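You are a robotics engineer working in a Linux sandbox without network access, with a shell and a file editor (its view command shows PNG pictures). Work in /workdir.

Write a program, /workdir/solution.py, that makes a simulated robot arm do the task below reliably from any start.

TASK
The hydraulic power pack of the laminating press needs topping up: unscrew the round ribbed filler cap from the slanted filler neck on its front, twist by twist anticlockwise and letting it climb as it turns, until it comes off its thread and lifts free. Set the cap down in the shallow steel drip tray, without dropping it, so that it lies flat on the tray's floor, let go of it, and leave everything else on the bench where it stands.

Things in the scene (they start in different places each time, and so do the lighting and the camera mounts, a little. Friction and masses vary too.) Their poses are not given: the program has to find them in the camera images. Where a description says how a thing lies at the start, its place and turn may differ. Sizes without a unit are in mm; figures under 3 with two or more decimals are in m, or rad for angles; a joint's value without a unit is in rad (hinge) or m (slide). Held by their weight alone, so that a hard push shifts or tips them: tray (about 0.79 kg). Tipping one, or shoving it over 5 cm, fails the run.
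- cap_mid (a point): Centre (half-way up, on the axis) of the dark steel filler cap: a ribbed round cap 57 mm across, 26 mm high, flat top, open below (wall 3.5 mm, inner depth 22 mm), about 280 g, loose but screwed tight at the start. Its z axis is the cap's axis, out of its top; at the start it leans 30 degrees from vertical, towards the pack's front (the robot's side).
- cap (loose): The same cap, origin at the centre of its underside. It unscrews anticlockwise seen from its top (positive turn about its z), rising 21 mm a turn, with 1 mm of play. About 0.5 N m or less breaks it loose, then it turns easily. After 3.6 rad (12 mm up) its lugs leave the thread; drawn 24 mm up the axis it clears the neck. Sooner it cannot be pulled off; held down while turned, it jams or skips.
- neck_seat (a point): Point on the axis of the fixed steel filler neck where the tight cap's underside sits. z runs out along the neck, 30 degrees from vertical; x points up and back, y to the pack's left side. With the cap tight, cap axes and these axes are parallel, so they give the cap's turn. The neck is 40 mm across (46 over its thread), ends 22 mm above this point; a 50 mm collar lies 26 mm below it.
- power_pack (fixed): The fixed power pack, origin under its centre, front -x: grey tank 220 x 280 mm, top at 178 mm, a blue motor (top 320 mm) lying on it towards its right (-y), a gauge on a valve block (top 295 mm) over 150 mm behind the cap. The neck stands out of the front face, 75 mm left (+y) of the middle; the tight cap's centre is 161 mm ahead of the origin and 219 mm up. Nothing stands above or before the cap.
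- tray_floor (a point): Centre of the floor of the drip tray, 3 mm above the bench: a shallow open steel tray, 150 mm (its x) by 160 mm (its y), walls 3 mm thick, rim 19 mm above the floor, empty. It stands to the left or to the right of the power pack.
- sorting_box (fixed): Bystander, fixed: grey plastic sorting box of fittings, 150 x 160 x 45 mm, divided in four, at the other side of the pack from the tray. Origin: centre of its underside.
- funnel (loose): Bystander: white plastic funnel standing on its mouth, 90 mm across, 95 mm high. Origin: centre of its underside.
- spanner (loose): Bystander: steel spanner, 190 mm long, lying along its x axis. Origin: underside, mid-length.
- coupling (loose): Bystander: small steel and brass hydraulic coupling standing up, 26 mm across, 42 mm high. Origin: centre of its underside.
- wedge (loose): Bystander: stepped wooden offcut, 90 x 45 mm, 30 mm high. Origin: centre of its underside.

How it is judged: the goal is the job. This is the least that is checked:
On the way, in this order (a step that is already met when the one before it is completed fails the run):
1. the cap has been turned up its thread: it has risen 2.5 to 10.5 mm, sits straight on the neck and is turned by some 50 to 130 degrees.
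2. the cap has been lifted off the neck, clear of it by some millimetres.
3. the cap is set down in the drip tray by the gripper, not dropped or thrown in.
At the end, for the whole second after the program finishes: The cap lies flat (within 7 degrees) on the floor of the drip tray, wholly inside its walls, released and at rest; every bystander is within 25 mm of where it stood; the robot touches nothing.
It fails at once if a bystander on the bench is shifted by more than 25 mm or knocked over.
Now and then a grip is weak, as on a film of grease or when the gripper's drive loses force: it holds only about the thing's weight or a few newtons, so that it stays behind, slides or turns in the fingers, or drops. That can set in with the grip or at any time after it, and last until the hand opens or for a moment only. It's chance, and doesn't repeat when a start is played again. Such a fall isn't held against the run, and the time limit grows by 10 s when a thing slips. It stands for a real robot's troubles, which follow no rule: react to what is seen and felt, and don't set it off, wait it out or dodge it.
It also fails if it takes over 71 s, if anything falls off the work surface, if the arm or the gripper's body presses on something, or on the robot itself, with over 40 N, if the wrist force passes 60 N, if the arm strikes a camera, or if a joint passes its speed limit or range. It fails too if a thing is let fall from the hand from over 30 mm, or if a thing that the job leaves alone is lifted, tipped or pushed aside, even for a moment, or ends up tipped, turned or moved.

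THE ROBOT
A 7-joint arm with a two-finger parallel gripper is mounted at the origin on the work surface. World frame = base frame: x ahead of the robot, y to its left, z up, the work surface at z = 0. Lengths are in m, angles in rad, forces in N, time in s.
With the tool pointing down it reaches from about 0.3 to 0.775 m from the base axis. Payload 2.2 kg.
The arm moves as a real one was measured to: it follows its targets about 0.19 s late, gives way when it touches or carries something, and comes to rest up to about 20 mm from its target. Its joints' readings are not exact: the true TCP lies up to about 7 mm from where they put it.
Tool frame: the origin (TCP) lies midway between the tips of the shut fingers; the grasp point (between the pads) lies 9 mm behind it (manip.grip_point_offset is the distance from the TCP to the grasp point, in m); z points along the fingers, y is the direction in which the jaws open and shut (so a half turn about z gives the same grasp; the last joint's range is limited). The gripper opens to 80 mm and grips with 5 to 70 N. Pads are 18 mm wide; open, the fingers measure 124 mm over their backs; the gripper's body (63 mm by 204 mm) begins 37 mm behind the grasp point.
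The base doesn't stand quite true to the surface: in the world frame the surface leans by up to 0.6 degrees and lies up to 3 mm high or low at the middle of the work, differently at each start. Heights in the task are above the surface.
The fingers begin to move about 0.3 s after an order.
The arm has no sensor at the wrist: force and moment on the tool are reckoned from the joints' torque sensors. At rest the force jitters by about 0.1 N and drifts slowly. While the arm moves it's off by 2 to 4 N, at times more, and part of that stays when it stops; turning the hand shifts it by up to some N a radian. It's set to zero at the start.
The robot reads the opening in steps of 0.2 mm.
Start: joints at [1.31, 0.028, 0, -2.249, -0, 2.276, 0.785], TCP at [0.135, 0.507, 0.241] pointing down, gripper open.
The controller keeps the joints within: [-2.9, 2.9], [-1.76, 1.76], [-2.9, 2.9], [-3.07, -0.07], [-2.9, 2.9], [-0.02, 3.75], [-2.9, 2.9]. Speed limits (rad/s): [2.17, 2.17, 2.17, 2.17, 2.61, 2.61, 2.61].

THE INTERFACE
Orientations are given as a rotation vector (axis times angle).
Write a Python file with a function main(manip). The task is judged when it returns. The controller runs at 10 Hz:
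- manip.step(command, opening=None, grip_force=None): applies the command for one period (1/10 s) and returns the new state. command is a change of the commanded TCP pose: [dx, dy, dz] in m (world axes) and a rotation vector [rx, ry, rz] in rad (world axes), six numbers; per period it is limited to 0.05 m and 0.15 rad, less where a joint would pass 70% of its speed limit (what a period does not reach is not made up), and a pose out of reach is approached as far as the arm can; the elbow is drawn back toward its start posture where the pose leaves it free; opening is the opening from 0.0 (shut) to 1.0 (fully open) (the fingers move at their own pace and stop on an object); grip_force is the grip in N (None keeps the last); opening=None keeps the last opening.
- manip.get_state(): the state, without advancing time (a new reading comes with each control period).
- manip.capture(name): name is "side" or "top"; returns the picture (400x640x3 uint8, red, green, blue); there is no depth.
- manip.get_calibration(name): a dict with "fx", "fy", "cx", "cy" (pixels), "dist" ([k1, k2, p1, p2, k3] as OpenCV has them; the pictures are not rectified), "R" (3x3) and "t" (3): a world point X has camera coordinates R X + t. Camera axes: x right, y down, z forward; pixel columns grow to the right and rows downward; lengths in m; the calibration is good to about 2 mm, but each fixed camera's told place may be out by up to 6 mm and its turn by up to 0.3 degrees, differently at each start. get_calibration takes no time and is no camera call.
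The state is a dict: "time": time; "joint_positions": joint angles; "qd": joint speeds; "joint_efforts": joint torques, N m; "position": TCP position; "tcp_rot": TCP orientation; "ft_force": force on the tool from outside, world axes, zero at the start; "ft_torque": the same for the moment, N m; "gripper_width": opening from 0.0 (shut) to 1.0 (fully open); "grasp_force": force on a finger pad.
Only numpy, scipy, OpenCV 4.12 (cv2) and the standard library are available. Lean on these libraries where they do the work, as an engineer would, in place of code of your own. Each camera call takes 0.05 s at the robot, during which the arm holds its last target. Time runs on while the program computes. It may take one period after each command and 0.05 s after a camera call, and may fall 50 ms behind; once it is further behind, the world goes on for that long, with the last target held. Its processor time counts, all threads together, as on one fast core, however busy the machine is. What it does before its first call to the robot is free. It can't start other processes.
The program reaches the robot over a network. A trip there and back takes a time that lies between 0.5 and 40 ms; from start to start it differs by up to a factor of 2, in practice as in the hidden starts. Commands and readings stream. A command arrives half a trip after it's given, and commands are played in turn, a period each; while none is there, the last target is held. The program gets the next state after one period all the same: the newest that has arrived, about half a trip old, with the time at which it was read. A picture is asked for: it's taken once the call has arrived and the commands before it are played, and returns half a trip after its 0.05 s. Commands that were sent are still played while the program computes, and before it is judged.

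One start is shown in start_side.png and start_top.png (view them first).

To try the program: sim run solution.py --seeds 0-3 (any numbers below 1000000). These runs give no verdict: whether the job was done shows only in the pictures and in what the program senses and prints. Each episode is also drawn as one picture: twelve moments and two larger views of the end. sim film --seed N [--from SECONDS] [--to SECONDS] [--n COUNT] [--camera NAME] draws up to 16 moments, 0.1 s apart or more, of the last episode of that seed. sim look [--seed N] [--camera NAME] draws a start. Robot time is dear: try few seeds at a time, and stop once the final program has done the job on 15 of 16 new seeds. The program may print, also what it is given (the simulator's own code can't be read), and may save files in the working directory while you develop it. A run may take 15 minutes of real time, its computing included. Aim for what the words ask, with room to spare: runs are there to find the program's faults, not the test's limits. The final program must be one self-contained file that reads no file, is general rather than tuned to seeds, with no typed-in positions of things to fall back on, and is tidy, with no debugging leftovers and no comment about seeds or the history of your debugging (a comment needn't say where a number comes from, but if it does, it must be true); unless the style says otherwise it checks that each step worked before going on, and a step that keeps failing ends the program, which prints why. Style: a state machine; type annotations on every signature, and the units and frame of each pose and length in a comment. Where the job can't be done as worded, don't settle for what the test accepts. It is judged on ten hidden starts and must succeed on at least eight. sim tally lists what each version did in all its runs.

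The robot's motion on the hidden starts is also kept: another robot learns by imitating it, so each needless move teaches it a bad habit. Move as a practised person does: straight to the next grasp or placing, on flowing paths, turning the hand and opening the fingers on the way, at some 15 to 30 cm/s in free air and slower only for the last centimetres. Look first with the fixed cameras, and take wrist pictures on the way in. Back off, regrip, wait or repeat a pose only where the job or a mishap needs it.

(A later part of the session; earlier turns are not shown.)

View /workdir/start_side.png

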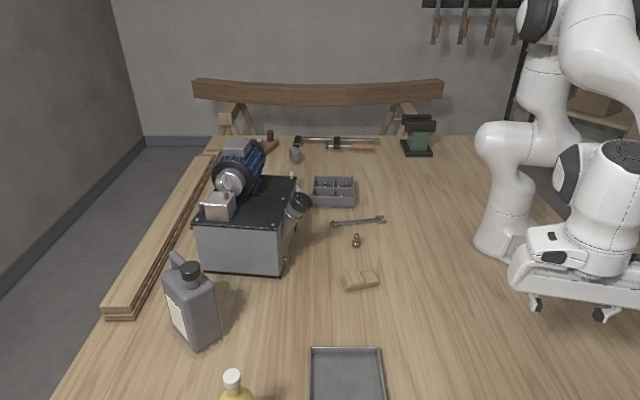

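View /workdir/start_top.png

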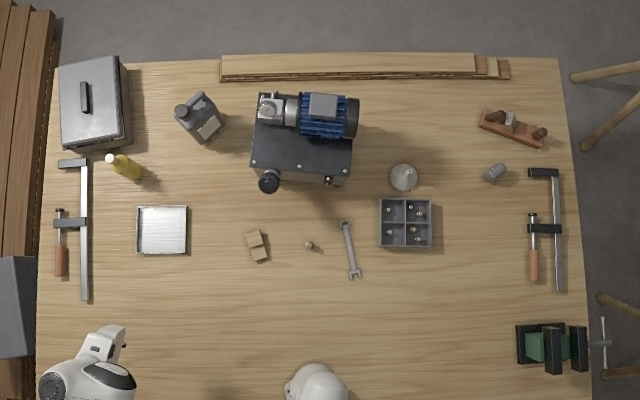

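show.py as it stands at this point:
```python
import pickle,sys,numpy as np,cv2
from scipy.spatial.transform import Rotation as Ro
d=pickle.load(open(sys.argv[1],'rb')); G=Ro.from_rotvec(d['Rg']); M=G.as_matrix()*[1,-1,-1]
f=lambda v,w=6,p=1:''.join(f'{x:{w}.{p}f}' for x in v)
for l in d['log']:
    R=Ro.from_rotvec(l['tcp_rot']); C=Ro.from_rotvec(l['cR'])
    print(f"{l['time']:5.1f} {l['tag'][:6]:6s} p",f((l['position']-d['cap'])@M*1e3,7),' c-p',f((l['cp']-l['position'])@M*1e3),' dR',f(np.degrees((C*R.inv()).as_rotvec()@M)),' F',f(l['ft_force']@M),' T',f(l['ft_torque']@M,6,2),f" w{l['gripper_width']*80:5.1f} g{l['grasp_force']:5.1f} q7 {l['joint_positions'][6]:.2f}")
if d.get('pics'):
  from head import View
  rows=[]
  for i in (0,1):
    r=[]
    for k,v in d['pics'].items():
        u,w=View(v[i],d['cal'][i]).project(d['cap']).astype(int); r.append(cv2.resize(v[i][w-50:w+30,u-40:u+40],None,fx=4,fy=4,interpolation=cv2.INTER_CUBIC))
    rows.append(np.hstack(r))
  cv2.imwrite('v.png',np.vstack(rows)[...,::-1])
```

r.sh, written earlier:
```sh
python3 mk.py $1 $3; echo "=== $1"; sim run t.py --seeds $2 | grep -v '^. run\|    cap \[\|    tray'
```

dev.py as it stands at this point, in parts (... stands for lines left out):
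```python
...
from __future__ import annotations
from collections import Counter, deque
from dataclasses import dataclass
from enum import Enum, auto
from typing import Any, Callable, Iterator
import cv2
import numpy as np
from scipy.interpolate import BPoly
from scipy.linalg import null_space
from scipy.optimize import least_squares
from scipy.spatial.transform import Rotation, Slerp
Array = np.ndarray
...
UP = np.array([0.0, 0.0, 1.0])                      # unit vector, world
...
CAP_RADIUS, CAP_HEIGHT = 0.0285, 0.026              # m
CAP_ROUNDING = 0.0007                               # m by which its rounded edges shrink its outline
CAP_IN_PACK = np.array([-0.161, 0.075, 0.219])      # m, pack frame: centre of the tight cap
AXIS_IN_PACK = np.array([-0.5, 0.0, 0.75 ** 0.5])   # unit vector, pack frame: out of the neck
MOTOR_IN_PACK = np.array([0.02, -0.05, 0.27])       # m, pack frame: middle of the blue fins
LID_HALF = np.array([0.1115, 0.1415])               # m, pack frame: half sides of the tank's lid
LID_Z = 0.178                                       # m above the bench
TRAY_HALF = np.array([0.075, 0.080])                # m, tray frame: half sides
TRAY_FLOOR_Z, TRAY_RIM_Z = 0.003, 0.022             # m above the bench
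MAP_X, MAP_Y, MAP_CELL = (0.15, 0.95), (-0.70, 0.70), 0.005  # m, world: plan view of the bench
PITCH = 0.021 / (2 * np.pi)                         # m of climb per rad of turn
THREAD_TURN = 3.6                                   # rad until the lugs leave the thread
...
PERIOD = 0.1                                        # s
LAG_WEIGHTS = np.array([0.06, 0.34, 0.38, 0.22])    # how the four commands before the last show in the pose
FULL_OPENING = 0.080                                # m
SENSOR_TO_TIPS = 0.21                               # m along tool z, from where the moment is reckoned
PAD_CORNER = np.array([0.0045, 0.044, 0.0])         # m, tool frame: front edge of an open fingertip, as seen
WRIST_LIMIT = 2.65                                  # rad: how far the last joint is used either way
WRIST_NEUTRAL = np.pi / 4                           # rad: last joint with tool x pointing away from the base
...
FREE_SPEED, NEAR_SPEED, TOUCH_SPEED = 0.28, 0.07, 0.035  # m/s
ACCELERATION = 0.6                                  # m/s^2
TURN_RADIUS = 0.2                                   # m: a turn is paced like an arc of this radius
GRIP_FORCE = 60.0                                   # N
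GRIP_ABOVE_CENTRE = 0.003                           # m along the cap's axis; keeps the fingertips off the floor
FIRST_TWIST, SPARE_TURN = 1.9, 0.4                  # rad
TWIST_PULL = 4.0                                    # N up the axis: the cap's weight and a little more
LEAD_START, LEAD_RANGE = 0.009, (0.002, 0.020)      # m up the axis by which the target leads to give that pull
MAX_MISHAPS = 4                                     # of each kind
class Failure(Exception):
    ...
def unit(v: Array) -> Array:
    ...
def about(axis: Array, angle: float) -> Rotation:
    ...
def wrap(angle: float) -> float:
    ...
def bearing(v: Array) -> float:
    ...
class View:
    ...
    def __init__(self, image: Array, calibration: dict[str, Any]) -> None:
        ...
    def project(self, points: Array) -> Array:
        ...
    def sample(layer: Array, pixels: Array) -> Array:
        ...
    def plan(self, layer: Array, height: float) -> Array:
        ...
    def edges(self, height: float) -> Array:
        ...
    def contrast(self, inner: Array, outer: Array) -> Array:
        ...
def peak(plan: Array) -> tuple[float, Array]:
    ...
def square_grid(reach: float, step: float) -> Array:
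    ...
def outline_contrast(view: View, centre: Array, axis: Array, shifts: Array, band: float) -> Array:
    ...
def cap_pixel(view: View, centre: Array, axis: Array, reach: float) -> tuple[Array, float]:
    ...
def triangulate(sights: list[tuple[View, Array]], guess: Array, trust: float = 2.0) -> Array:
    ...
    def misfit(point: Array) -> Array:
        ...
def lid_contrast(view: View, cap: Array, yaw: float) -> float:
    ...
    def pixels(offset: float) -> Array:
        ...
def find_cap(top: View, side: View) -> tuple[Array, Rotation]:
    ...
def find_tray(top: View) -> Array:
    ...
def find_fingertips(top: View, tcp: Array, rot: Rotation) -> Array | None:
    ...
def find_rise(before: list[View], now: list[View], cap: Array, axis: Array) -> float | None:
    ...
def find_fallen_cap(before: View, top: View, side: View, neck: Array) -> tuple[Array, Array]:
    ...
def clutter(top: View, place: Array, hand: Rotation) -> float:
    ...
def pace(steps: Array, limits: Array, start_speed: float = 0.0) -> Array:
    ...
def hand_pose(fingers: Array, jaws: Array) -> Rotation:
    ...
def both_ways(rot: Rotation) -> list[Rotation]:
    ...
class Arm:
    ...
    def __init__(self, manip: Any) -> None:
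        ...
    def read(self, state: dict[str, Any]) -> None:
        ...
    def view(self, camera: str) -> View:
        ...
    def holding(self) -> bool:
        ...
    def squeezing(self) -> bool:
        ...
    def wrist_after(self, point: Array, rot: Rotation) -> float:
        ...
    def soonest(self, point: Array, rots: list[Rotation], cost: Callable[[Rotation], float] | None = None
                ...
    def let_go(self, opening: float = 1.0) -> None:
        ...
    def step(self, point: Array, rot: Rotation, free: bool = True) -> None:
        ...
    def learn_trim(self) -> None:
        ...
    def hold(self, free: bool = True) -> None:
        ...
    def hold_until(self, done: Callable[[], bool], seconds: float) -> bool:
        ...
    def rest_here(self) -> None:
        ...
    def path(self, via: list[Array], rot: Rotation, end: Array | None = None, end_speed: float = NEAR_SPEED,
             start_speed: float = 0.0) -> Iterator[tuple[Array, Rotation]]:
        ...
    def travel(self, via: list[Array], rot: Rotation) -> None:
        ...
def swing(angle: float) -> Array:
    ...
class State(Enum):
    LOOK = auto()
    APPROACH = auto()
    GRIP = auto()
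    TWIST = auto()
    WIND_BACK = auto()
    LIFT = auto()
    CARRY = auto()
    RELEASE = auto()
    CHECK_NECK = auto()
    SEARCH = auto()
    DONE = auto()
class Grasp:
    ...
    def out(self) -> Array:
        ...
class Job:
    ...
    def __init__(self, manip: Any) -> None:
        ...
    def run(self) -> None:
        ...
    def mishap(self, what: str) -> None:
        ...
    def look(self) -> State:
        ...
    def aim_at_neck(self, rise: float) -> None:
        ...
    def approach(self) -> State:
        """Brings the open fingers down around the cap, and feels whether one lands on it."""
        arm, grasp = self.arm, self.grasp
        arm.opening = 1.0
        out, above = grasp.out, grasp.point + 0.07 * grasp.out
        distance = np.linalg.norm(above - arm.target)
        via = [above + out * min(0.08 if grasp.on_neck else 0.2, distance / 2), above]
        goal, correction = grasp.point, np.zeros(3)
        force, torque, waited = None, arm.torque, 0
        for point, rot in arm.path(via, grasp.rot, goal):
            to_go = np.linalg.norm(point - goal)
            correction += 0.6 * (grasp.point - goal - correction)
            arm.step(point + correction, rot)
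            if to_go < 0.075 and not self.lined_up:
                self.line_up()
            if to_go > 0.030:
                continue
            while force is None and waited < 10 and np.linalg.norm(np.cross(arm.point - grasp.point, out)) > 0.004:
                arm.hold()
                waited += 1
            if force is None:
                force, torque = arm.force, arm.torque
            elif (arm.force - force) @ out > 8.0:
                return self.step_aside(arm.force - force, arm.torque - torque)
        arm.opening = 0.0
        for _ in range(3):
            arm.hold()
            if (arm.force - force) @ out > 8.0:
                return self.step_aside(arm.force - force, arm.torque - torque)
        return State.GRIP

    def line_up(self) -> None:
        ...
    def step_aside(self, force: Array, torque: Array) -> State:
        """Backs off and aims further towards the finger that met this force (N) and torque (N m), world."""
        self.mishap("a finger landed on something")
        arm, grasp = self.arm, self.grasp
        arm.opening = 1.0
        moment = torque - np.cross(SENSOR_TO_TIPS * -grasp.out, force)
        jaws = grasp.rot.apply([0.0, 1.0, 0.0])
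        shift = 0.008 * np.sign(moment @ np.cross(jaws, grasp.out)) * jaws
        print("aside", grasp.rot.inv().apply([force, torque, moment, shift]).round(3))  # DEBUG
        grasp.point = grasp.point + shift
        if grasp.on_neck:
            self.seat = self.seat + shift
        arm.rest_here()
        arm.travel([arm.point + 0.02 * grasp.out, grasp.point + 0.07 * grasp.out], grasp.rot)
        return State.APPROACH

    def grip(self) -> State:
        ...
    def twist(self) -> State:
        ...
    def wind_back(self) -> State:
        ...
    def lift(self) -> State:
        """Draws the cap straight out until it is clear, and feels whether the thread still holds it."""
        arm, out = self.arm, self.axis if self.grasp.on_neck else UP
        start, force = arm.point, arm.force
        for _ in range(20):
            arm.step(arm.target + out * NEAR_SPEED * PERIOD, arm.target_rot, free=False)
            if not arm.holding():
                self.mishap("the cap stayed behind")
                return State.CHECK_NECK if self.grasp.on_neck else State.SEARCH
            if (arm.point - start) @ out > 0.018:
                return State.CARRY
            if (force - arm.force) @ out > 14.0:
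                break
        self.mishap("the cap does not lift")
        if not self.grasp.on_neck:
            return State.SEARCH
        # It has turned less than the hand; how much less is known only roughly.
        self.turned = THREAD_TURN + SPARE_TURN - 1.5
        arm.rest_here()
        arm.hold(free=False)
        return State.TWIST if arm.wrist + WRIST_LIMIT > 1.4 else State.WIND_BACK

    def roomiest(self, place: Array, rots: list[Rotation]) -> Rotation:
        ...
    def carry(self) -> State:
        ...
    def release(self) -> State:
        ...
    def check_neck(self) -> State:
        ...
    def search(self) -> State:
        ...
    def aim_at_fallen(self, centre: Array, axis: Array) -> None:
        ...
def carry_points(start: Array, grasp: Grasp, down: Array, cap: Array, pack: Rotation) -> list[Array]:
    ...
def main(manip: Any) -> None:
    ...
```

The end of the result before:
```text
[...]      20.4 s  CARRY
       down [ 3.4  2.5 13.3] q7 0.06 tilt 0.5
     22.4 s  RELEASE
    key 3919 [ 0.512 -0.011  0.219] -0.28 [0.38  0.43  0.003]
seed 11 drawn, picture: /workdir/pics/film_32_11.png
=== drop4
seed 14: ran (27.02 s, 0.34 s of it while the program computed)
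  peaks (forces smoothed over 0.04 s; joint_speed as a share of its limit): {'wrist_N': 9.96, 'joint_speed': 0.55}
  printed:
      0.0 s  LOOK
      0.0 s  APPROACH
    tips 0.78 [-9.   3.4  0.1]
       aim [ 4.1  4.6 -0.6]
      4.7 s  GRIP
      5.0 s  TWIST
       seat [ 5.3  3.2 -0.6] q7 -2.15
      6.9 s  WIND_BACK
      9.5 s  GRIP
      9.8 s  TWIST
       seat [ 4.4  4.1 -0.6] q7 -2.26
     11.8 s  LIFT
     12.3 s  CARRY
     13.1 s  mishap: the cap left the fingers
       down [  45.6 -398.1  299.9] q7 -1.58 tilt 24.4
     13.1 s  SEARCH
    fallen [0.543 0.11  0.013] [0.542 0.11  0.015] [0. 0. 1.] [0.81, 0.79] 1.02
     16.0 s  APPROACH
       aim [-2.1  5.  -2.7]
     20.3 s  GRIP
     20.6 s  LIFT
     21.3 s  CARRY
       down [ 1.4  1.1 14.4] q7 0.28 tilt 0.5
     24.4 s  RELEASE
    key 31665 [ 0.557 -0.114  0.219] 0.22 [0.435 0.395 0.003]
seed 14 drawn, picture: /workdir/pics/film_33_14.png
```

```bash
cd /workdir; cat > way3.py <<'E'
from dev import *
import pickle,glob,sys,io,contextlib
np.set_printoptions(precision=1,suppress=True,linewidth=200)
for k in sys.argv[1:]:
    d=pickle.load(open(f'logs/{k}.pkl','rb'));L=d['log'];G=Rotation.from_rotvec(d['Rg']);ax=-G.apply(UP)
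    t=np.array([l['time'] for l in L]);
    if d.get('way'): n=d['way'][2]-1
    else: n=next(i for i,l in enumerate(L) if np.linalg.norm(l['cp']-d['cap'])<.12 and t[i+1]-t[i]>.135)
    v=View(d['caps'][2][1] if not d.get('way') else d['way'][0],d['cal'][1])
    ct=triangulate([(v,cap_pixel(v,d['cap'],ax,6.)[0])],d['cap'])
    print(k,np.diff(t[n-2:n+3])*1e3,'touch',G.inv().apply(d['seats'][-1]-d['cap'])*1e3)
    for i in range(n-1,n+3): print('     ',G.inv().apply(L[i]['position']-d['cap'])*1e3,np.degrees((G.inv()*Rotation.from_rotvec(L[i]['tcp_rot'])).as_rotvec()))
    for a in (-.3,0,.3,.6,1):
        p=L[n]['position']*(1-a)+a*L[n+1]['position']
        with contextlib.redirect_stdout(io.StringIO()): e=find_fingertips(v,p,Rotation.from_rotvec(L[n]['tcp_rot']))
        if e is not None: print('  ',a,G.inv().apply(ct-e-d['cap'])*1e3,end='')
    print()
E
python3 way3.py 23439 3678 3919 31665 13395 40411 46092 787
```

View /workdir/pics/film_33_14.png

```text
23439 [100.  100.  166.7 100. ] touch [-0.6 -4.7 -0.7]
      [ -26.6   -6.  -112.6] [  2.6  -3.7 -14.1]
      [ -17.8    1.3 -100.9] [ 1.  -1.6 -7.8]
      [-13.2   7.5 -76.1] [-0.3 -0.3 -2.4]
      [-12.2   7.1 -64.2] [-0.5 -0.5 -1.6]
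   -0.3 [-3.2 -4.1 -1.6]   0 [ 1.2 -0.9  0.7]   0.3 [5.  3.  2.7]   0.6 [9.4 6.2 5. ]   1 [14.6 10.7  7.7]
3678 [100.  100.  166.7 100. ] touch [ 3.6 -5.8 -1.3]
      [ -38.   -18.4 -119. ] [  3.7  -3.6 -13.5]
      [ -26.3   -5.2 -104.9] [ 1.8 -1.7 -7.5]
      [-16.3   4.1 -78.8] [ 0.3 -0.6 -2.3]
      [-14.3   3.4 -66.1] [ 0.1 -0.7 -1.5]
   -0.3 [-7.  -6.5 -3.8]   0 [-1.3 -2.8 -0.7]   0.3 [4.4 0.9 2.5]   0.6 [9.4 4.  5.2]   1 [16.6  8.9  9.1]
3919 [100.  100.  158.4 100. ] touch [ 0.5 -7.3 -0.8]
      [ -33.4  -16.8 -117.6] [  3.9  -2.9 -13.5]
      [ -23.5   -4.4 -103.6] [ 2.  -1.2 -7.3]
      [-15.8   4.4 -79.1] [ 0.3 -0.2 -2.3]
      [-14.    3.6 -66.2] [ 0.2 -0.4 -1.5]
   -0.3 [-4.2 -6.8 -2.1]   0 [ 0.8 -3.8  0.6]   0.3 [ 4.4 -1.3  2.6]   0.6 [8.1 2.  4.6]
31665 [100.  100.  166.7 100. ] touch [ 4.4  4.1 -0.6]
      [ -25.2  -52.1 -109.7] [ 4.  -2.9 -8.7]
      [-19.  -29.  -99.1] [ 3.1 -1.  -4.3]
      [-13.6  -8.3 -76.3] [ 2.2  0.1 -0.7]
      [-10.8  -6.4 -64.5] [ 1.9 -0.1  0.1]
   -0.3 [-2.  -6.8 -1.2]   0 [ 1.7 -1.2  1. ]   0.3 [5.4 4.4 3.2]   0.6 [ 9.1 10.8  5.4]
13395 [100.  100.  166.6 100. ] touch [ 3.4 -6.6 -3. ]
      [-18.2  13.4 -90.6] [ 0.8 -0.5 -3.8]
      [-15.5  15.8 -74.5] [ 0.3 -0.3 -2. ]
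      [-13.2  12.8 -51.4] [ 0.1 -0.6 -1.1]
      [-11.   10.9 -42. ] [ 0.1 -0.8 -1.1]
   -0.3 [-2.  -5.7 -1.1]   0 [ 0.6 -5.8  0.4]   0.3 [ 3.2 -5.9  1.9]   0.6 [ 6.4 -6.8  3.8]   1 [ 9.6 -7.6  5.7]
40411 [100.  100.  166.7 100. ] touch [ 1.6 -7.1 -3. ]
      [-17.3   5.6 -85.6] [ 0.2 -0.5 -3.3]
      [-14.1   5.8 -70.1] [-0.2 -0.4 -1.8]
      [-11.1   2.  -48.5] [-0.3 -0.7 -1.2]
      [ -9.   -0.2 -40. ] [-0.4 -0.8 -1.1]
   -0.3 [-3.2 -4.  -1.7]   0 [ 0.  -4.1  0.1]   0.3 [ 2.6 -4.2  1.6]   0.6 [ 5.9 -4.3  3.5]   1 [ 9.7 -5.1  5.7]
46092 [100.  100.  166.7 100. ] touch [ 6.5 -5.3 -3. ]
      [-16.6  -8.3 -84.7] [ 1.5 -0.2 -3. ]
      [-15.4  -4.1 -69.8] [ 1.  -0.1 -1.1]
      [-11.5  -5.7 -48. ] [ 0.9 -0.5 -0.1]
      [ -8.4  -6.  -39.3] [ 0.8 -0.7  0.1]
   -0.3 [-0.3 -5.6 -0.2]   0 [ 3.  -6.4  1.7]   0.3 [ 6.2 -6.5  3.5]   0.6 [10.1 -7.4  5.8]   1 [14.6 -8.2  8.4]
787 [100.  100.  166.7 100. ] touch [ 1.7 -1.8 -3. ]
      [-13.7  -6.5 -87.5] [ 1.1 -0.3 -3.5]
      [-14.9  -3.2 -71.7] [ 0.8 -0.1 -2.1]
      [-14.   -3.5 -49.5] [ 0.5 -0.5 -0.6]
      [-11.3  -4.3 -40.6] [ 0.4 -0.7 -0.1]
   -0.3 [-5.   3.7 -2.9]   0 [-2.4  3.6 -1.4]   0.3 [0.2 3.5 0.1]   0.6 [2.8 3.4 1.6]   1 [6.1 4.  3.5]
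```

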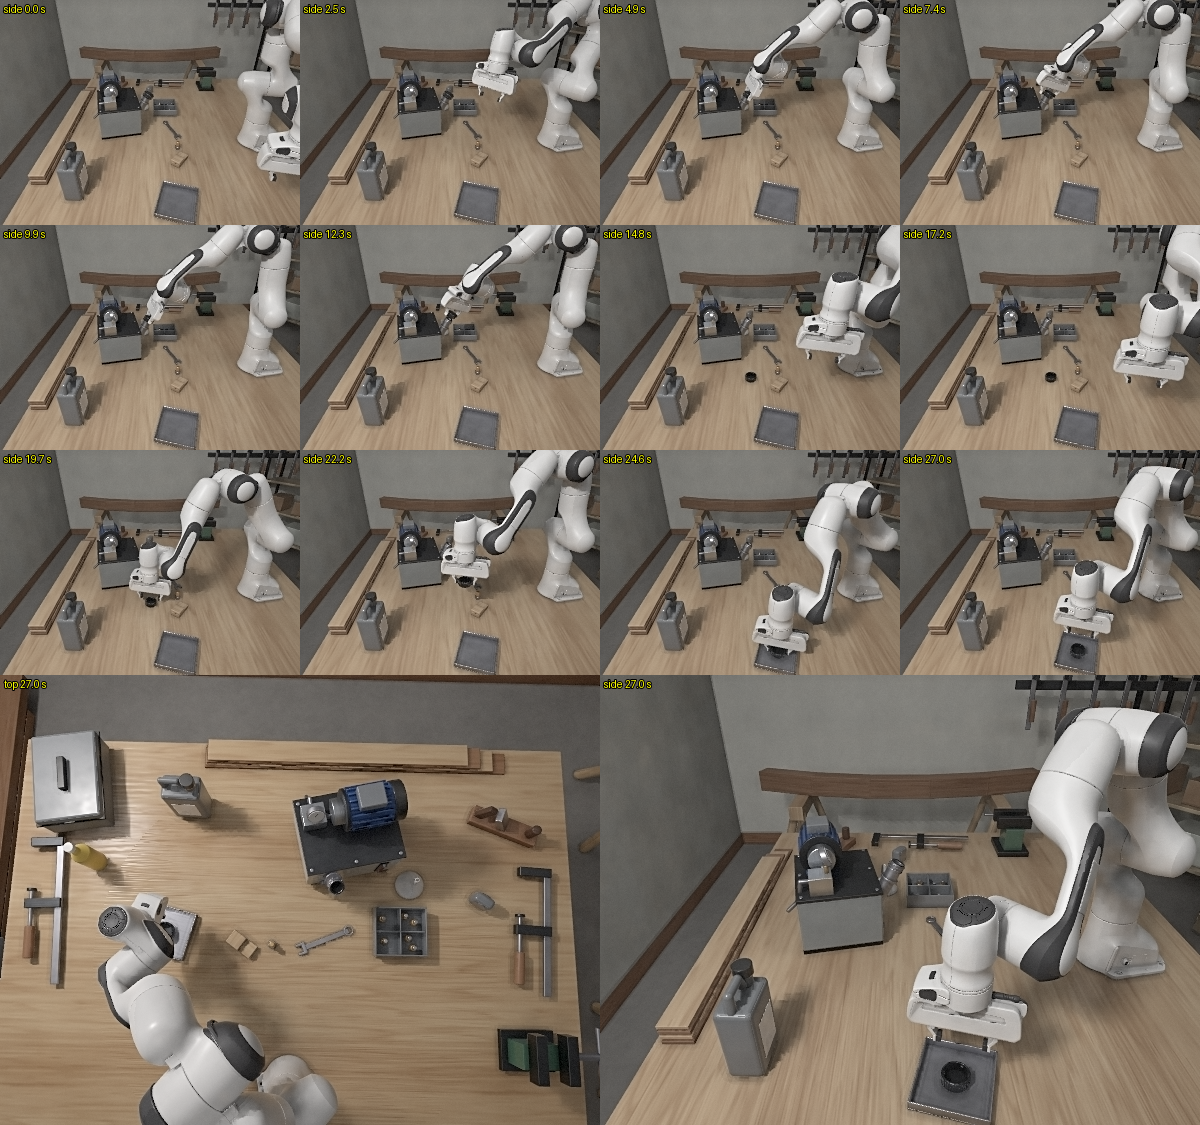

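```bash
cd /workdir; python3 - <<'E'
s=open('dev.py').read()
def rep(a,b):
    global s
    assert s.count(a)==1,a
    s=s.replace(a,b)
rep("""            to_go = np.linalg.norm(point - goal)
""","")
rep("if to_go < 0.075 and not self.lined_up:","if not self.lined_up and np.linalg.norm(arm.point - goal) < 0.085:")
rep("if to_go > 0.030:","if np.linalg.norm(point - goal) > 0.030:")
rep("            correction += 0.6 * (grasp.point - goal - correction)\n            arm.step(point + correction, rot)","            arm.step(point + grasp.point - goal, rot)")
rep("        goal, correction = grasp.point, np.zeros(3)\n","        goal = grasp.point   # line_up() may move the grasp from here\n")
rep("""        arm.rest_here()
        arm.let_go()
        self.aim_at_neck(0.0)""","""        arm.opening = 1.0
        if arm.holding():
            arm.rest_here()
            arm.let_go()
        self.aim_at_neck(0.0)""")
open('dev.py','w').write(s)
E
sh r.sh none 20-24 | grep -v 'drawn\|printed\|LOOK\|APPROACH\|WIND\|LIFT'; f=$(ls -t logs/*|head -1); python3 show.py $f | sed -n '24,48p' | cut -c1-130
```

```text
=== none
seed 20: ran (18.27 s, 0.24 s of it while the program computed)
  peaks (forces smoothed over 0.04 s; joint_speed as a share of its limit): {'wrist_N': 11.61, 'joint_speed': 0.7}
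    tips 0.83 [-3.5 -6.2 -0. ]
       aim [ 0.8 -6.2 -2.5]
      4.4 s  GRIP
      4.7 s  TWIST
       seat [-0.2 -9.3 -2.5] q7 -0.42
      9.2 s  GRIP
      9.5 s  TWIST
       seat [-0.2 -7.7 -2.5] q7 -0.69
     12.1 s  CARRY
       down [ 4.  31.5 24.1] q7 -1.14 tilt 2.1
     15.6 s  RELEASE
    key 36464 [ 0.432 -0.027  0.219] 0.01 [ 0.455 -0.51   0.003]
seed 21: ran (18.09 s, 0.16 s of it while the program computed)
  peaks (forces smoothed over 0.04 s; joint_speed as a share of its limit): {'wrist_N': 13.7, 'joint_speed': 0.52}
    tips 0.79 [ 0.5  2.2 -0. ]
       aim [ 4.5  1.1 -0.4]
      4.2 s  GRIP
      4.5 s  TWIST
       seat [ 4.3 -1.  -0.4] q7 -0.21
      9.1 s  GRIP
      9.3 s  TWIST
       seat [ 3.6 -0.3 -0.4] q7 -0.42
     11.8 s  CARRY
       down [ 2.8 -0.6 20.5] q7 -1.7 tilt 0.6
     15.4 s  RELEASE
    key 18295 [ 0.492 -0.014  0.219] -0.24 [ 0.525 -0.495  0.003]
seed 22: ran (22.12 s, 0.15 s of it while the program computed)
  peaks (forces smoothed over 0.04 s; joint_speed as a share of its limit): {'wrist_N': 9.31, 'joint_speed': 0.56}
    tips 0.97 [-6.7 -6.8 -0.1]
       aim [ 6.3 -4.9  0.5]
      4.5 s  GRIP
      4.8 s  TWIST
       seat [ 8.9 -3.7  0.5] q7 -1.8
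      9.3 s  GRIP
      9.6 s  TWIST
    slip False False 0.05739428571428572 28.73679000651464 0.0036418100093317937
      9.9 s  mishap: the cap slipped while it was turned
       seat [ 8.9 -3.7  0.5] q7 -0.09
      9.9 s  CHECK_NECK
    rise [[0.99 1.   1.01 1.02 1.03 1.03 1.03 1.03 1.03 1.03 1.02 1.01 0.99 0.97
      0.94]
     [0.72 0.85 0.96 1.06 1.12 1.16 1.16 1.16 1.15 1.1  1.02 0.89 0.76 0.62
      0.5 ]]
       aim [ 8.9 -3.7  0.5]
     13.0 s  GRIP
     13.3 s  TWIST
       seat [ 9.3 -4.   0.5] q7 -2.14
     15.9 s  CARRY
       down [ 1.9  1.6 13.9] q7 0.55 tilt 1.1
     19.5 s  RELEASE
    key 4594 [ 0.534 -0.08   0.219] 0.1 [0.38  0.395 0.003]
seed 23: ran (16.77 s, 0.17 s of it while the program computed)
  peaks (forces smoothed over 0.04 s; joint_speed as a share of its limit): {'wrist_N': 8.97, 'joint_speed': 0.65}
    tips 0.96 [-1.6 -8.1  0.2]
       aim [ 0.9 -8.6 -2.3]
      4.0 s  GRIP
      4.2 s  TWIST
       seat [ 1.5 -9.8 -2.3] q7 0.26
      8.8 s  GRIP
      9.1 s  TWIST
       seat [  0.6 -10.6  -2.3] q7 0.05
     11.7 s  CARRY
       down [ 0.8  1.8 15.7] q7 -0.17 tilt 0.2
     14.2 s  RELEASE
    key 28014 [0.572 0.216 0.219] -0.23 [0.43  0.305 0.003]
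seed 24: ran (18.08 s, 0.15 s of it while the program computed)
  peaks (forces smoothed over 0.04 s; joint_speed as a share of its limit): {'wrist_N': 19.04, 'joint_speed': 0.55}
    tips 0.83 [-6.9  4.3 -0. ]
       aim [ 3.1  1.1 -1.3]
      3.9 s  GRIP
      4.2 s  TWIST
       seat [ 2.3 -1.7 -1.3] q7 -0.2
      8.7 s  GRIP
      9.0 s  TWIST
       seat [ 2.3 -0.1 -1.3] q7 -0.45
     11.6 s  CARRY
       down [ 3.1 -0.8 15.5] q7 -1.71 tilt 0.5
     15.4 s  RELEASE
    key 2410 [0.446 0.086 0.22 ] 0.01 [ 0.515 -0.445  0.003]
  2.7 approa p    -9.4   -4.0   76.3  c-p    2.8   7.3 -33.7  dR    0.1   0.2  -1.5  F   -0.1   2.8   0.5  T   0.05  0.75 -0.49  w
  2.8 approa p   -13.7   -0.7   53.4  c-p   13.2   3.9 -23.6  dR    0.0  -0.2  -0.8  F   -0.9   4.2  -1.8  T   0.14  0.67 -0.62  w
  2.9 approa p   -12.8    0.9   43.7  c-p   17.1   1.1 -18.1  dR   -0.1  -0.5  -0.9  F   -1.0   3.0  -0.6  T   0.12  0.74 -0.38  w
  3.0 approa p    -8.3    0.8   35.7  c-p   15.7   0.4 -17.2  dR   -0.1  -0.7  -1.0  F   -1.2   3.3  -0.8  T   0.12  0.71 -0.46  w
  3.1 approa p    -2.8   -0.4   29.0  c-p   11.5   1.4 -12.3  dR    0.0  -0.8  -0.9  F   -0.8   3.6  -1.9  T   0.11  0.46 -0.53  w
  3.2 approa p     1.2   -1.4   23.0  c-p    7.5   2.8  -8.0  dR    0.2  -0.8  -0.9  F   -1.5   3.2  -1.5  T   0.09  0.57 -0.46  w
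  3.3 approa p     3.1   -1.5   18.5  c-p    5.2   3.2 -10.5  dR    0.3  -0.9  -0.8  F   -0.9   3.5  -1.1  T   0.10  0.63 -0.51  w
  3.4 approa p     3.8   -0.9   15.1  c-p    4.2   2.5 -13.5  dR    0.4  -0.9  -0.8  F   -0.9   2.8  -0.8  T   0.10  0.61 -0.42  w
  3.5 approa p     3.7   -0.4   11.0  c-p    4.1   1.6 -16.0  dR    0.5  -0.7  -0.8  F   -1.2   3.1  -0.6  T   0.13  0.67 -0.45  w
  3.6 approa p     3.1   -0.6    5.7  c-p    4.7   1.6 -14.5  dR    0.7  -0.5  -0.9  F   -1.8   2.9  -1.1  T   0.11  0.64 -0.39  w
  3.7 approa p     2.4   -1.4   -0.2  c-p    5.7   2.4  -9.5  dR    0.8  -0.4  -0.8  F   -1.7   3.4  -0.5  T   0.14  0.76 -0.50  w
  3.8 approa p     2.2   -2.3   -5.4  c-p    6.3   3.7  -4.6  dR    0.8  -0.6  -0.7  F   -1.8   3.5  -1.0  T   0.13  0.72 -0.49  w
  3.9 approa p     2.7   -2.3   -8.6  c-p    6.0   4.2  -0.9  dR    0.7  -0.8  -0.5  F   -0.9   3.3  -1.1  T   0.12  0.65 -0.51  w
  4.0 grip   p     3.4   -1.4   -9.8  c-p    5.1   3.5   1.3  dR    0.6  -1.0  -0.5  F   -0.7   3.0  -1.3  T   0.12  0.60 -0.48  w
  4.1 grip   p     4.0   -0.4   -9.8  c-p    4.6   2.5   1.2  dR    0.5  -0.9  -0.7  F   -1.3   2.9  -0.8  T   0.12  0.63 -0.39  w
  4.2 grip   p     4.0    1.4   -9.7  c-p    4.6   0.8   1.1  dR    0.4  -0.9  -0.8  F    1.1  -2.7   3.9  T  -1.23  0.11 -0.30  w
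  4.3 twist  p     4.0    1.4   -9.8  c-p    5.2   3.1   2.2  dR    0.4  -0.9   0.1  F   -3.2   1.9   3.9  T  -0.00  1.27 -0.35  w
  4.4 twist  p     4.0    1.4   -9.8  c-p    5.2   3.2   5.5  dR    0.4  -0.9   2.5  F   -2.7   0.8   3.7  T  -0.27  1.16 -0.35  w
  4.5 twist  p     4.1    1.5   -9.7  c-p    5.1   3.1  11.5  dR    0.4  -0.9   6.1  F   -4.9   0.4   2.9  T  -0.25  1.54 -0.63  w
  4.6 twist  p     4.3    1.7   -9.5  c-p    5.0   3.0  15.4  dR    0.2  -1.0   9.6  F   -3.1   1.5  -6.2  T  -0.27  1.03 -0.61  w
  4.7 twist  p     4.2    2.0   -9.2  c-p    5.2   2.8  15.3  dR   -0.1  -1.2  12.6  F   -4.2   1.4  -5.8  T  -0.35  1.12 -0.53  w
  4.8 twist  p     3.7    2.5   -8.8  c-p    5.5   2.4  15.2  dR   -0.2  -1.5  14.7  F   -3.5   0.2  -4.0  T  -0.27  1.37 -0.35  w
  4.9 twist  p     3.1    2.6   -8.4  c-p    5.4   2.5  15.4  dR   -0.4  -1.6  15.8  F   -2.9   0.7  -4.9  T  -0.30  1.28 -0.43  w
  5.0 twist  p     2.9    2.6   -8.0  c-p    5.1   2.8  15.5  dR   -0.5  -1.6  16.3  F   -1.4   2.4  -5.2  T  -0.23  1.06 -0.59  w
  5.1 twist  p     2.6    2.5   -7.5  c-p    5.2   3.0  15.5  dR   -0.6  -1.6  16.5  F   -0.9   2.1  -8.5  T  -0.20  0.54 -0.62  w
```

```bash
cd /workdir; python3 - <<'E'
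import pickle,numpy as np
np.set_printoptions(precision=2,suppress=True,linewidth=200)
d=pickle.load(open('logs/36464.pkl','rb'))
for i,l in enumerate(d['log']):
    if l['tag'] in('carry',) or (l['tag']=='approach' and i>15 and i%2) or i%10==0: print(round(l['time'],1),l['tag'],l['joint_positions'],l['qd'],(l['position']*1e3).round(),(l['trim']*1e3).round())
E
python3 show.py logs/4594.pkl | sed -n '86,104p'
```

View /workdir/pics/film_34_20.png

```text
0.5 approach [ 1.31  0.03  0.   -2.25 -0.    2.28  0.79] [-0.   -0.01 -0.    0.    0.   -0.   -0.  ] [135. 507. 239.] [0. 0. 0.]
1.5 approach [ 1.14 -0.4  -0.13 -2.62 -0.09  2.25  0.66] [-0.39 -0.74 -0.16 -0.53 -0.23 -0.09 -0.08] [215. 341. 273.] [-5. -8.  5.]
2.2 approach [ 0.74 -0.84 -0.25 -2.88 -0.26  2.22  0.64] [-0.69 -0.47 -0.24 -0.22 -0.27 -0.    0.  ] [288. 156. 298.] [-9. -5.  3.]
2.4 approach [ 0.6  -0.92 -0.3  -2.92 -0.32  2.25  0.64] [-0.74 -0.27 -0.26 -0.19 -0.27  0.37  0.15] [309. 103. 304.] [-10.  -3.   2.]
2.5 approach [ 0.52 -0.94 -0.33 -2.94 -0.34  2.3   0.67] [-0.74 -0.13 -0.25 -0.18 -0.27  0.55  0.3 ] [320.  78. 306.] [-10.  -2.   1.]
2.6 approach [ 0.45 -0.94 -0.35 -2.96 -0.37  2.37  0.71] [-0.73  0.01 -0.22 -0.17 -0.25  0.71  0.44] [332.  54. 306.] [-10.  -1.   1.]
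2.8 approach [ 0.31 -0.91 -0.39 -2.99 -0.42  2.54  0.82] [-0.69  0.37 -0.12 -0.13 -0.22  1.05  0.66] [355.   9. 306.] [-9.  1.  0.]
3.0 approach [ 0.2  -0.79 -0.39 -3.   -0.45  2.75  0.93] [-0.29  0.76 -0.    0.   -0.1   0.9   0.36] [377. -22. 293.] [-8.  2. -1.]
3.2 approach [ 0.18 -0.59 -0.39 -2.99 -0.46  2.93  0.98] [ 0.    0.61  0.    0.11 -0.02  0.39  0.08] [394. -23. 258.] [-1.  2. -4.]
3.4 approach [ 0.19 -0.49 -0.39 -2.96 -0.47  3.    1.  ] [ 0.03  0.41  0.02  0.18 -0.    0.2   0.1 ] [406. -24. 244.] [3. 0. 3.]
3.5 approach [ 0.19 -0.46 -0.39 -2.95 -0.47  3.02  1.01] [ 0.01  0.35  0.04  0.17 -0.    0.19  0.09] [413. -25. 241.] [5. 1. 3.]
3.6 approach [ 0.19 -0.42 -0.38 -2.93 -0.47  3.03  1.02] [ 0.    0.26  0.07  0.13 -0.01  0.12  0.09] [418. -25. 239.] [6. 3. 2.]
3.8 approach [ 0.19 -0.39 -0.37 -2.92 -0.47  3.05  1.04] [-0.    0.1   0.05  0.03  0.    0.07  0.06] [424. -21. 235.] [6. 3. 2.]
4.0 approach [ 0.19 -0.36 -0.36 -2.92 -0.47  3.08  1.04] [-0.01  0.2   0.    0.01  0.    0.24  0.03] [427. -18. 231.] [5. 2. 2.]
4.2 approach [ 0.18 -0.31 -0.36 -2.91 -0.47  3.13  1.05] [-0.07  0.29  0.05  0.06  0.    0.21  0.02] [431. -19. 221.] [6. 0. 0.]
4.4 approach [ 0.17 -0.27 -0.35 -2.9  -0.47  3.16  1.05] [-0.03  0.14  0.03  0.06 -0.    0.04  0.01] [435. -21. 213.] [6. 0. 0.]
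4.5 grip [ 0.17 -0.26 -0.35 -2.89 -0.47  3.16  1.05] [-0.01  0.05  0.02  0.04 -0.    0.01  0.  ] [437. -21. 211.] [6. 0. 1.]
5.5 twist [ 0.2  -0.26 -0.4  -2.88 -0.6   3.16  0.71] [ 0.2  -0.03 -0.29  0.02 -0.39 -0.03 -1.03] [436. -17. 212.] [6. 0. 1.]
6.5 twist [ 0.39 -0.3  -0.65 -2.85 -0.88  3.1  -0.36] [ 0.09 -0.03 -0.09  0.01 -0.07 -0.06 -0.78] [434. -19. 215.] [6. 0. 1.]
7.5 wind_back [ 0.33 -0.3  -0.57 -2.85 -0.8   3.09 -0.46] [-0.26  0.    0.29 -0.06  0.26  0.    0.57] [436. -21. 222.] [-2. -0.  2.]
8.5 wind_back [ 0.11 -0.3  -0.25 -2.92 -0.34  3.13  0.47] [-0.13  0.    0.27 -0.04  0.54  0.03  0.93] [431. -17. 220.] [-3.  0.  0.]
9.5 grip [ 0.07 -0.3  -0.17 -2.92 -0.14  3.15  0.81] [-0.02  0.   -0.   -0.    0.01 -0.   -0.  ] [431. -19. 219.] [-1.  0. -1.]
10.5 twist [ 0.13 -0.31 -0.3  -2.92 -0.43  3.15  0.28] [ 0.19 -0.03 -0.3   0.01 -0.5   0.   -1.  ] [430. -20. 222.] [-1.  0. -1.]
11.5 twist [ 0.32 -0.36 -0.58 -2.88 -0.81  3.08 -0.69] [ 0.08 -0.06 -0.1   0.01 -0.1  -0.07 -0.52] [427. -21. 228.] [-1.  0. -1.]
12.2 carry [ 0.34 -0.53 -0.59 -2.91 -0.81  2.89 -0.8 ] [ 0.02 -0.41 -0.   -0.07  0.08 -0.36 -0.12] [411. -25. 252.] [-1.  0. -1.]
12.3 carry [ 0.35 -0.57 -0.59 -2.91 -0.8   2.85 -0.81] [ 0.02 -0.44 -0.   -0.05  0.14 -0.45 -0.17] [407. -26. 259.] [-4.  3.  6.]
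12.4 carry [ 0.35 -0.62 -0.59 -2.91 -0.78  2.79 -0.84] [-0.   -0.58 -0.02  0.    0.29 -0.72 -0.37] [402. -31. 266.] [-5.  4.  9.]
12.5 carry [ 0.35 -0.69 -0.6  -2.91 -0.75  2.72 -0.88] [ 0.   -0.67 -0.24  0.01  0.25 -0.75 -0.49] [395. -39. 276.] [-5.  5. 10.]
12.6 carry [ 0.35 -0.75 -0.63 -2.91 -0.73  2.64 -0.94] [-0.07 -0.61 -0.45  0.09  0.17 -0.7  -0.58] [387. -55. 284.] [-5.  5. 10.]
12.7 carry [ 0.33 -0.8  -0.68 -2.9  -0.71  2.58 -1.  ] [-0.17 -0.4  -0.52  0.18  0.15 -0.55 -0.61] [381. -79. 291.] [-5.  5. 11.]
12.8 carry [ 0.31 -0.83 -0.73 -2.87 -0.7   2.54 -1.06] [-0.19 -0.13 -0.49  0.27  0.18 -0.39 -0.59] [ 375. -105.  294.] [-4.  5. 11.]
12.9 carry [ 0.3  -0.83 -0.78 -2.84 -0.68  2.51 -1.11] [-0.15  0.09 -0.45  0.33  0.26 -0.25 -0.55] [ 371. -132.  295.] [-4.  5. 10.]
13.0 carry [ 0.29 -0.81 -0.82 -2.81 -0.64  2.49 -1.17] [-0.09  0.31 -0.41  0.39  0.37 -0.12 -0.54] [ 369. -158.  294.] [-3.  5. 10.]
13.1 carry [ 0.28 -0.77 -0.86 -2.76 -0.6   2.48 -1.22] [-0.01  0.52 -0.41  0.46  0.45 -0.03 -0.54] [ 369. -183.  291.] [-2.  5. 10.]
13.2 carry [ 0.28 -0.71 -0.9  -2.72 -0.55  2.48 -1.28] [ 0.01  0.69 -0.41  0.51  0.55  0.   -0.58] [ 370. -209.  286.] [-2.  5.  9.]
13.3 carry [ 0.29 -0.63 -0.95 -2.66 -0.49  2.48 -1.34] [ 0.18  0.8  -0.52  0.57  0.67  0.01 -0.63] [ 371. -236.  278.] [-1.  4.  9.]
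13.4 carry [ 0.32 -0.55 -1.01 -2.6  -0.42  2.48 -1.41] [ 0.44  0.88 -0.7   0.63  0.84  0.   -0.7 ] [ 374. -262.  269.] [0. 4. 9.]
13.5 carry [ 0.38 -0.46 -1.09 -2.54 -0.32  2.48 -1.48] [ 0.74  0.98 -0.96  0.66  1.12  0.01 -0.87] [ 378. -286.  258.] [1. 4. 8.]
13.6 carry [ 0.47 -0.35 -1.21 -2.47 -0.2   2.48 -1.58] [ 1.17  1.03 -1.34  0.61  1.2  -0.   -0.93] [ 383. -308.  245.] [2. 3. 8.]
13.7 carry [ 0.61 -0.26 -1.35 -2.42 -0.13  2.48 -1.63] [ 1.44  0.71 -1.48  0.48  0.18 -0.   -0.07] [ 387. -328.  234.] [3. 2. 9.]
13.8 carry [ 0.76 -0.21 -1.5  -2.37 -0.12  2.48 -1.63] [ 1.5   0.33 -1.45  0.37  0.04 -0.    0.  ] [ 394. -341.  230.] [4. 1. 9.]
13.9 carry [ 0.9  -0.19 -1.64 -2.34 -0.12  2.48 -1.63] [ 1.49  0.07 -1.48  0.33  0.    0.   -0.  ] [ 401. -350.  229.] [ 5. -1.  9.]
14.0 carry [ 1.05 -0.2  -1.79 -2.3  -0.14  2.48 -1.62] [ 1.45 -0.14 -1.51  0.39 -0.45 -0.02  0.31] [ 407. -361.  229.] [ 6. -4.  7.]
14.1 carry [ 1.19 -0.23 -1.94 -2.26 -0.22  2.47 -1.56] [ 1.36 -0.5  -1.42  0.56 -1.05 -0.16  0.78] [ 411. -377.  227.] [ 7. -6.  5.]
14.2 carry [ 1.31 -0.29 -2.07 -2.2  -0.33  2.45 -1.48] [ 1.06 -0.83 -1.12  0.66 -1.06 -0.18  0.73] [ 416. -396.  219.] [ 8. -8.  2.]
14.3 carry [ 1.41 -0.39 -2.17 -2.13 -0.42  2.44 -1.42] [ 0.77 -1.02 -0.84  0.67 -0.92 -0.12  0.55] [ 422. -415.  200.] [  9. -10.  -0.]
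14.4 carry [ 1.47 -0.49 -2.24 -2.06 -0.51  2.43 -1.37] [ 0.57 -1.07 -0.65  0.63 -0.78 -0.02  0.4 ] [ 427. -431.  173.] [ 10. -11.  -2.]
14.5 carry [ 1.52 -0.6  -2.29 -2.   -0.58  2.43 -1.34] [ 0.4  -1.   -0.45  0.56 -0.63  0.    0.29] [ 431. -443.  140.] [ 11. -13.  -4.]
14.6 carry [ 1.55 -0.69 -2.33 -1.95 -0.63  2.43 -1.31] [ 0.26 -0.83 -0.28  0.45 -0.5   0.    0.23] [ 434. -449.  109.] [ 12. -14.  -7.]
14.7 carry [ 1.57 -0.76 -2.35 -1.92 -0.68  2.43 -1.29] [ 0.16 -0.62 -0.14  0.34 -0.38 -0.    0.18] [ 438. -452.   84.] [ 14. -17. -10.]
14.8 carry [ 1.59 -0.81 -2.36 -1.89 -0.71  2.43 -1.27] [ 0.11 -0.42 -0.08  0.28 -0.28  0.    0.16] [ 441. -453.   67.] [ 17. -22. -16.]
14.9 carry [ 1.6  -0.85 -2.37 -1.86 -0.74  2.43 -1.26] [ 0.15 -0.31 -0.1   0.29 -0.25 -0.01  0.19] [ 445. -456.   56.] [ 21. -28. -22.]
15.0 carry [ 1.62 -0.88 -2.38 -1.83 -0.76  2.42 -1.24] [ 0.23 -0.28 -0.15  0.36 -0.23 -0.14  0.22] [ 449. -461.   48.] [ 22. -32. -27.]
15.1 carry [ 1.64 -0.91 -2.4  -1.79 -0.78  2.4  -1.21] [ 0.23 -0.27 -0.14  0.36 -0.21 -0.17  0.22] [ 452. -467.   39.] [ 23. -34. -31.]
15.2 carry [ 1.66 -0.93 -2.41 -1.76 -0.8   2.39 -1.19] [ 0.17 -0.26 -0.09  0.29 -0.2  -0.12  0.18] [ 455. -470.   31.] [ 23. -34. -33.]
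15.3 carry [ 1.67 -0.96 -2.41 -1.73 -0.82  2.38 -1.18] [ 0.08 -0.23 -0.03  0.2  -0.18 -0.08  0.14] [ 457. -472.   23.] [ 22. -35. -34.]
15.4 carry [ 1.68 -0.97 -2.41 -1.71 -0.84  2.37 -1.17] [ 0.02 -0.05  0.04  0.14 -0.14 -0.07  0.14] [ 459. -474.   18.] [ 21. -35. -35.]
15.5 carry [ 1.68 -0.98 -2.41 -1.7  -0.85  2.36 -1.15] [ 0.03 -0.05  0.    0.08 -0.11 -0.08  0.11] [ 459. -477.   19.] [ 21. -35. -35.]
15.6 carry [ 1.68 -0.98 -2.41 -1.7  -0.86  2.36 -1.14] [-0.   -0.03  0.02  0.04 -0.12 -0.04  0.09] [ 459. -479.   18.] [ 21. -35. -35.]
16.5 release [ 1.6  -0.97 -2.29 -1.76 -0.92  2.28 -1.06] [-0.27  0.16  0.34 -0.08 -0.   -0.28  0.  ] [ 462. -455.   43.] [ 10. -35. -35.]
  8.9 wind_b p     9.0    3.8   -3.0  c-p   -2.9   0.7   8.3  dR   -0.3  -0.8  -8.4  F   -0.3   2.9   0.8  T   0.45  0.76  0.33  w 80.0 g  0.0 q7 -0.24
  9.0 wind_b p     8.9    3.6   -2.9  c-p   -2.8   0.9   8.1  dR   -0.3  -0.8  -5.5  F    0.7   1.8   0.3  T   0.28  0.62  0.05  w 80.0 g  0.0 q7 -0.18
  9.1 wind_b p     8.7    3.3   -2.8  c-p   -2.6   1.3   8.0  dR   -0.3  -0.8  -3.1  F    1.1   3.1   0.8  T   0.45  0.59  0.17  w 80.0 g  0.0 q7 -0.13
  9.2 wind_b p     8.7    3.1   -2.8  c-p   -2.4   1.8   7.9  dR   -0.3  -0.8  -2.0  F    1.1   3.1   0.3  T   0.34  0.61  0.16  w 80.0 g  0.0 q7 -0.11
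  9.3 wind_b p     8.6    3.0   -2.8  c-p   -2.3   2.1   7.8  dR   -0.3  -0.8  -1.9  F    1.5   2.9  -0.1  T   0.30  0.63  0.14  w 80.0 g  0.0 q7 -0.11
  9.4 grip   p     8.7    3.1   -2.8  c-p   -2.3   2.2   7.8  dR   -0.3  -0.8  -2.1  F    2.0   2.7  -0.3  T   0.25  0.59  0.06  w 75.3 g  0.0 q7 -0.10
  9.5 grip   p     8.7    3.3   -2.8  c-p   -2.3   1.9   7.8  dR   -0.3  -0.8  -1.6  F    2.1   3.0  -0.6  T   0.23  0.62  0.06  w 66.0 g  0.0 q7 -0.09
  9.6 grip   p     8.8    2.9   -2.7  c-p   -2.4   2.3   7.7  dR   -0.2  -0.7  -1.3  F    2.6   3.2  -1.3  T   0.42  0.43  0.14  w 57.2 g 60.0 q7 -0.09
  9.7 twist  p     8.8    2.9   -2.7  c-p   -2.4   1.6  10.9  dR   -0.3  -0.7  -0.1  F    2.1   2.7  -0.7  T   0.24  0.52  0.13  w 57.2 g 60.0 q7 -0.09
  9.8 twist  p     8.9    2.9   -2.5  c-p   -2.6   1.6  13.3  dR   -0.3  -0.7   2.3  F    2.1   2.9  -1.5  T   0.30  0.57  0.09  w 57.4 g 34.2 q7 -0.09
  9.9 twist  p     9.1    3.2   -1.8  c-p   -2.8   1.3  17.1  dR   -0.3  -0.7   6.3  F    2.4   2.5  -2.5  T   0.17  0.55  0.01  w 57.4 g 28.7 q7 -0.09
 10.0 check_ p     9.2    3.1   -0.4  c-p   -2.7   1.6   6.6  dR   -0.2  -0.7   4.2  F    3.9   1.8  -6.7  T   0.05  0.26 -0.02  w 57.0 g 60.0 q7 -0.11
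 10.1 check_ p     9.1    3.2   -0.3  c-p   -2.6   1.5   6.4  dR   -0.1  -0.7   2.1  F    6.0   0.5  -7.9  T  -0.21 -0.21 -0.04  w 57.0 g 60.0 q7 -0.14
 10.2 check_ p     9.1    3.3   -0.3  c-p   -2.5   1.5   6.5  dR   -0.1  -0.7   1.1  F    5.9   0.7  -7.4  T  -0.25 -0.26 -0.01  w 57.0 g 60.0 q7 -0.16
 10.3 check_ p     9.0    3.5   -0.4  c-p   -2.5   1.2   6.5  dR   -0.2  -0.7   0.7  F    1.7   1.7  -0.6  T   0.13  0.64 -0.05  w 61.7 g  0.0 q7 -0.17
 10.4 check_ p     9.1    4.0   -0.4  c-p   -2.5   0.8   9.8  dR   -0.2  -0.7   0.5  F    1.8   1.9  -0.9  T   0.06  0.70 -0.07  w 71.0 g  0.0 q7 -0.17
 10.5 check_ p     9.3    4.4   -0.4  c-p   -2.7  -0.1  17.6  dR   -0.2  -0.7   0.5  F    1.9   1.9  -1.2  T   0.09  0.69 -0.07  w 78.6 g  0.0 q7 -0.17
 10.6 check_ p     9.9    3.8    1.2  c-p   -3.5   0.1  30.5  dR   -0.1  -0.5  -0.7  F    1.3   2.6  -2.0  T   0.09  0.77  0.04  w 79.8 g  0.0 q7 -0.17
 10.7 check_ p    11.5    1.4    6.7  c-p   -5.7   2.8  45.9  dR    0.4  -0.3  -3.4  F    2.4   2.3  -2.0  T   0.05  0.65 -0.09  w 80.0 g  0.0 q7 -0.14
```

```text
The path /workdir/pics/film_34_20.png does not exist. Please provide a valid path.
```

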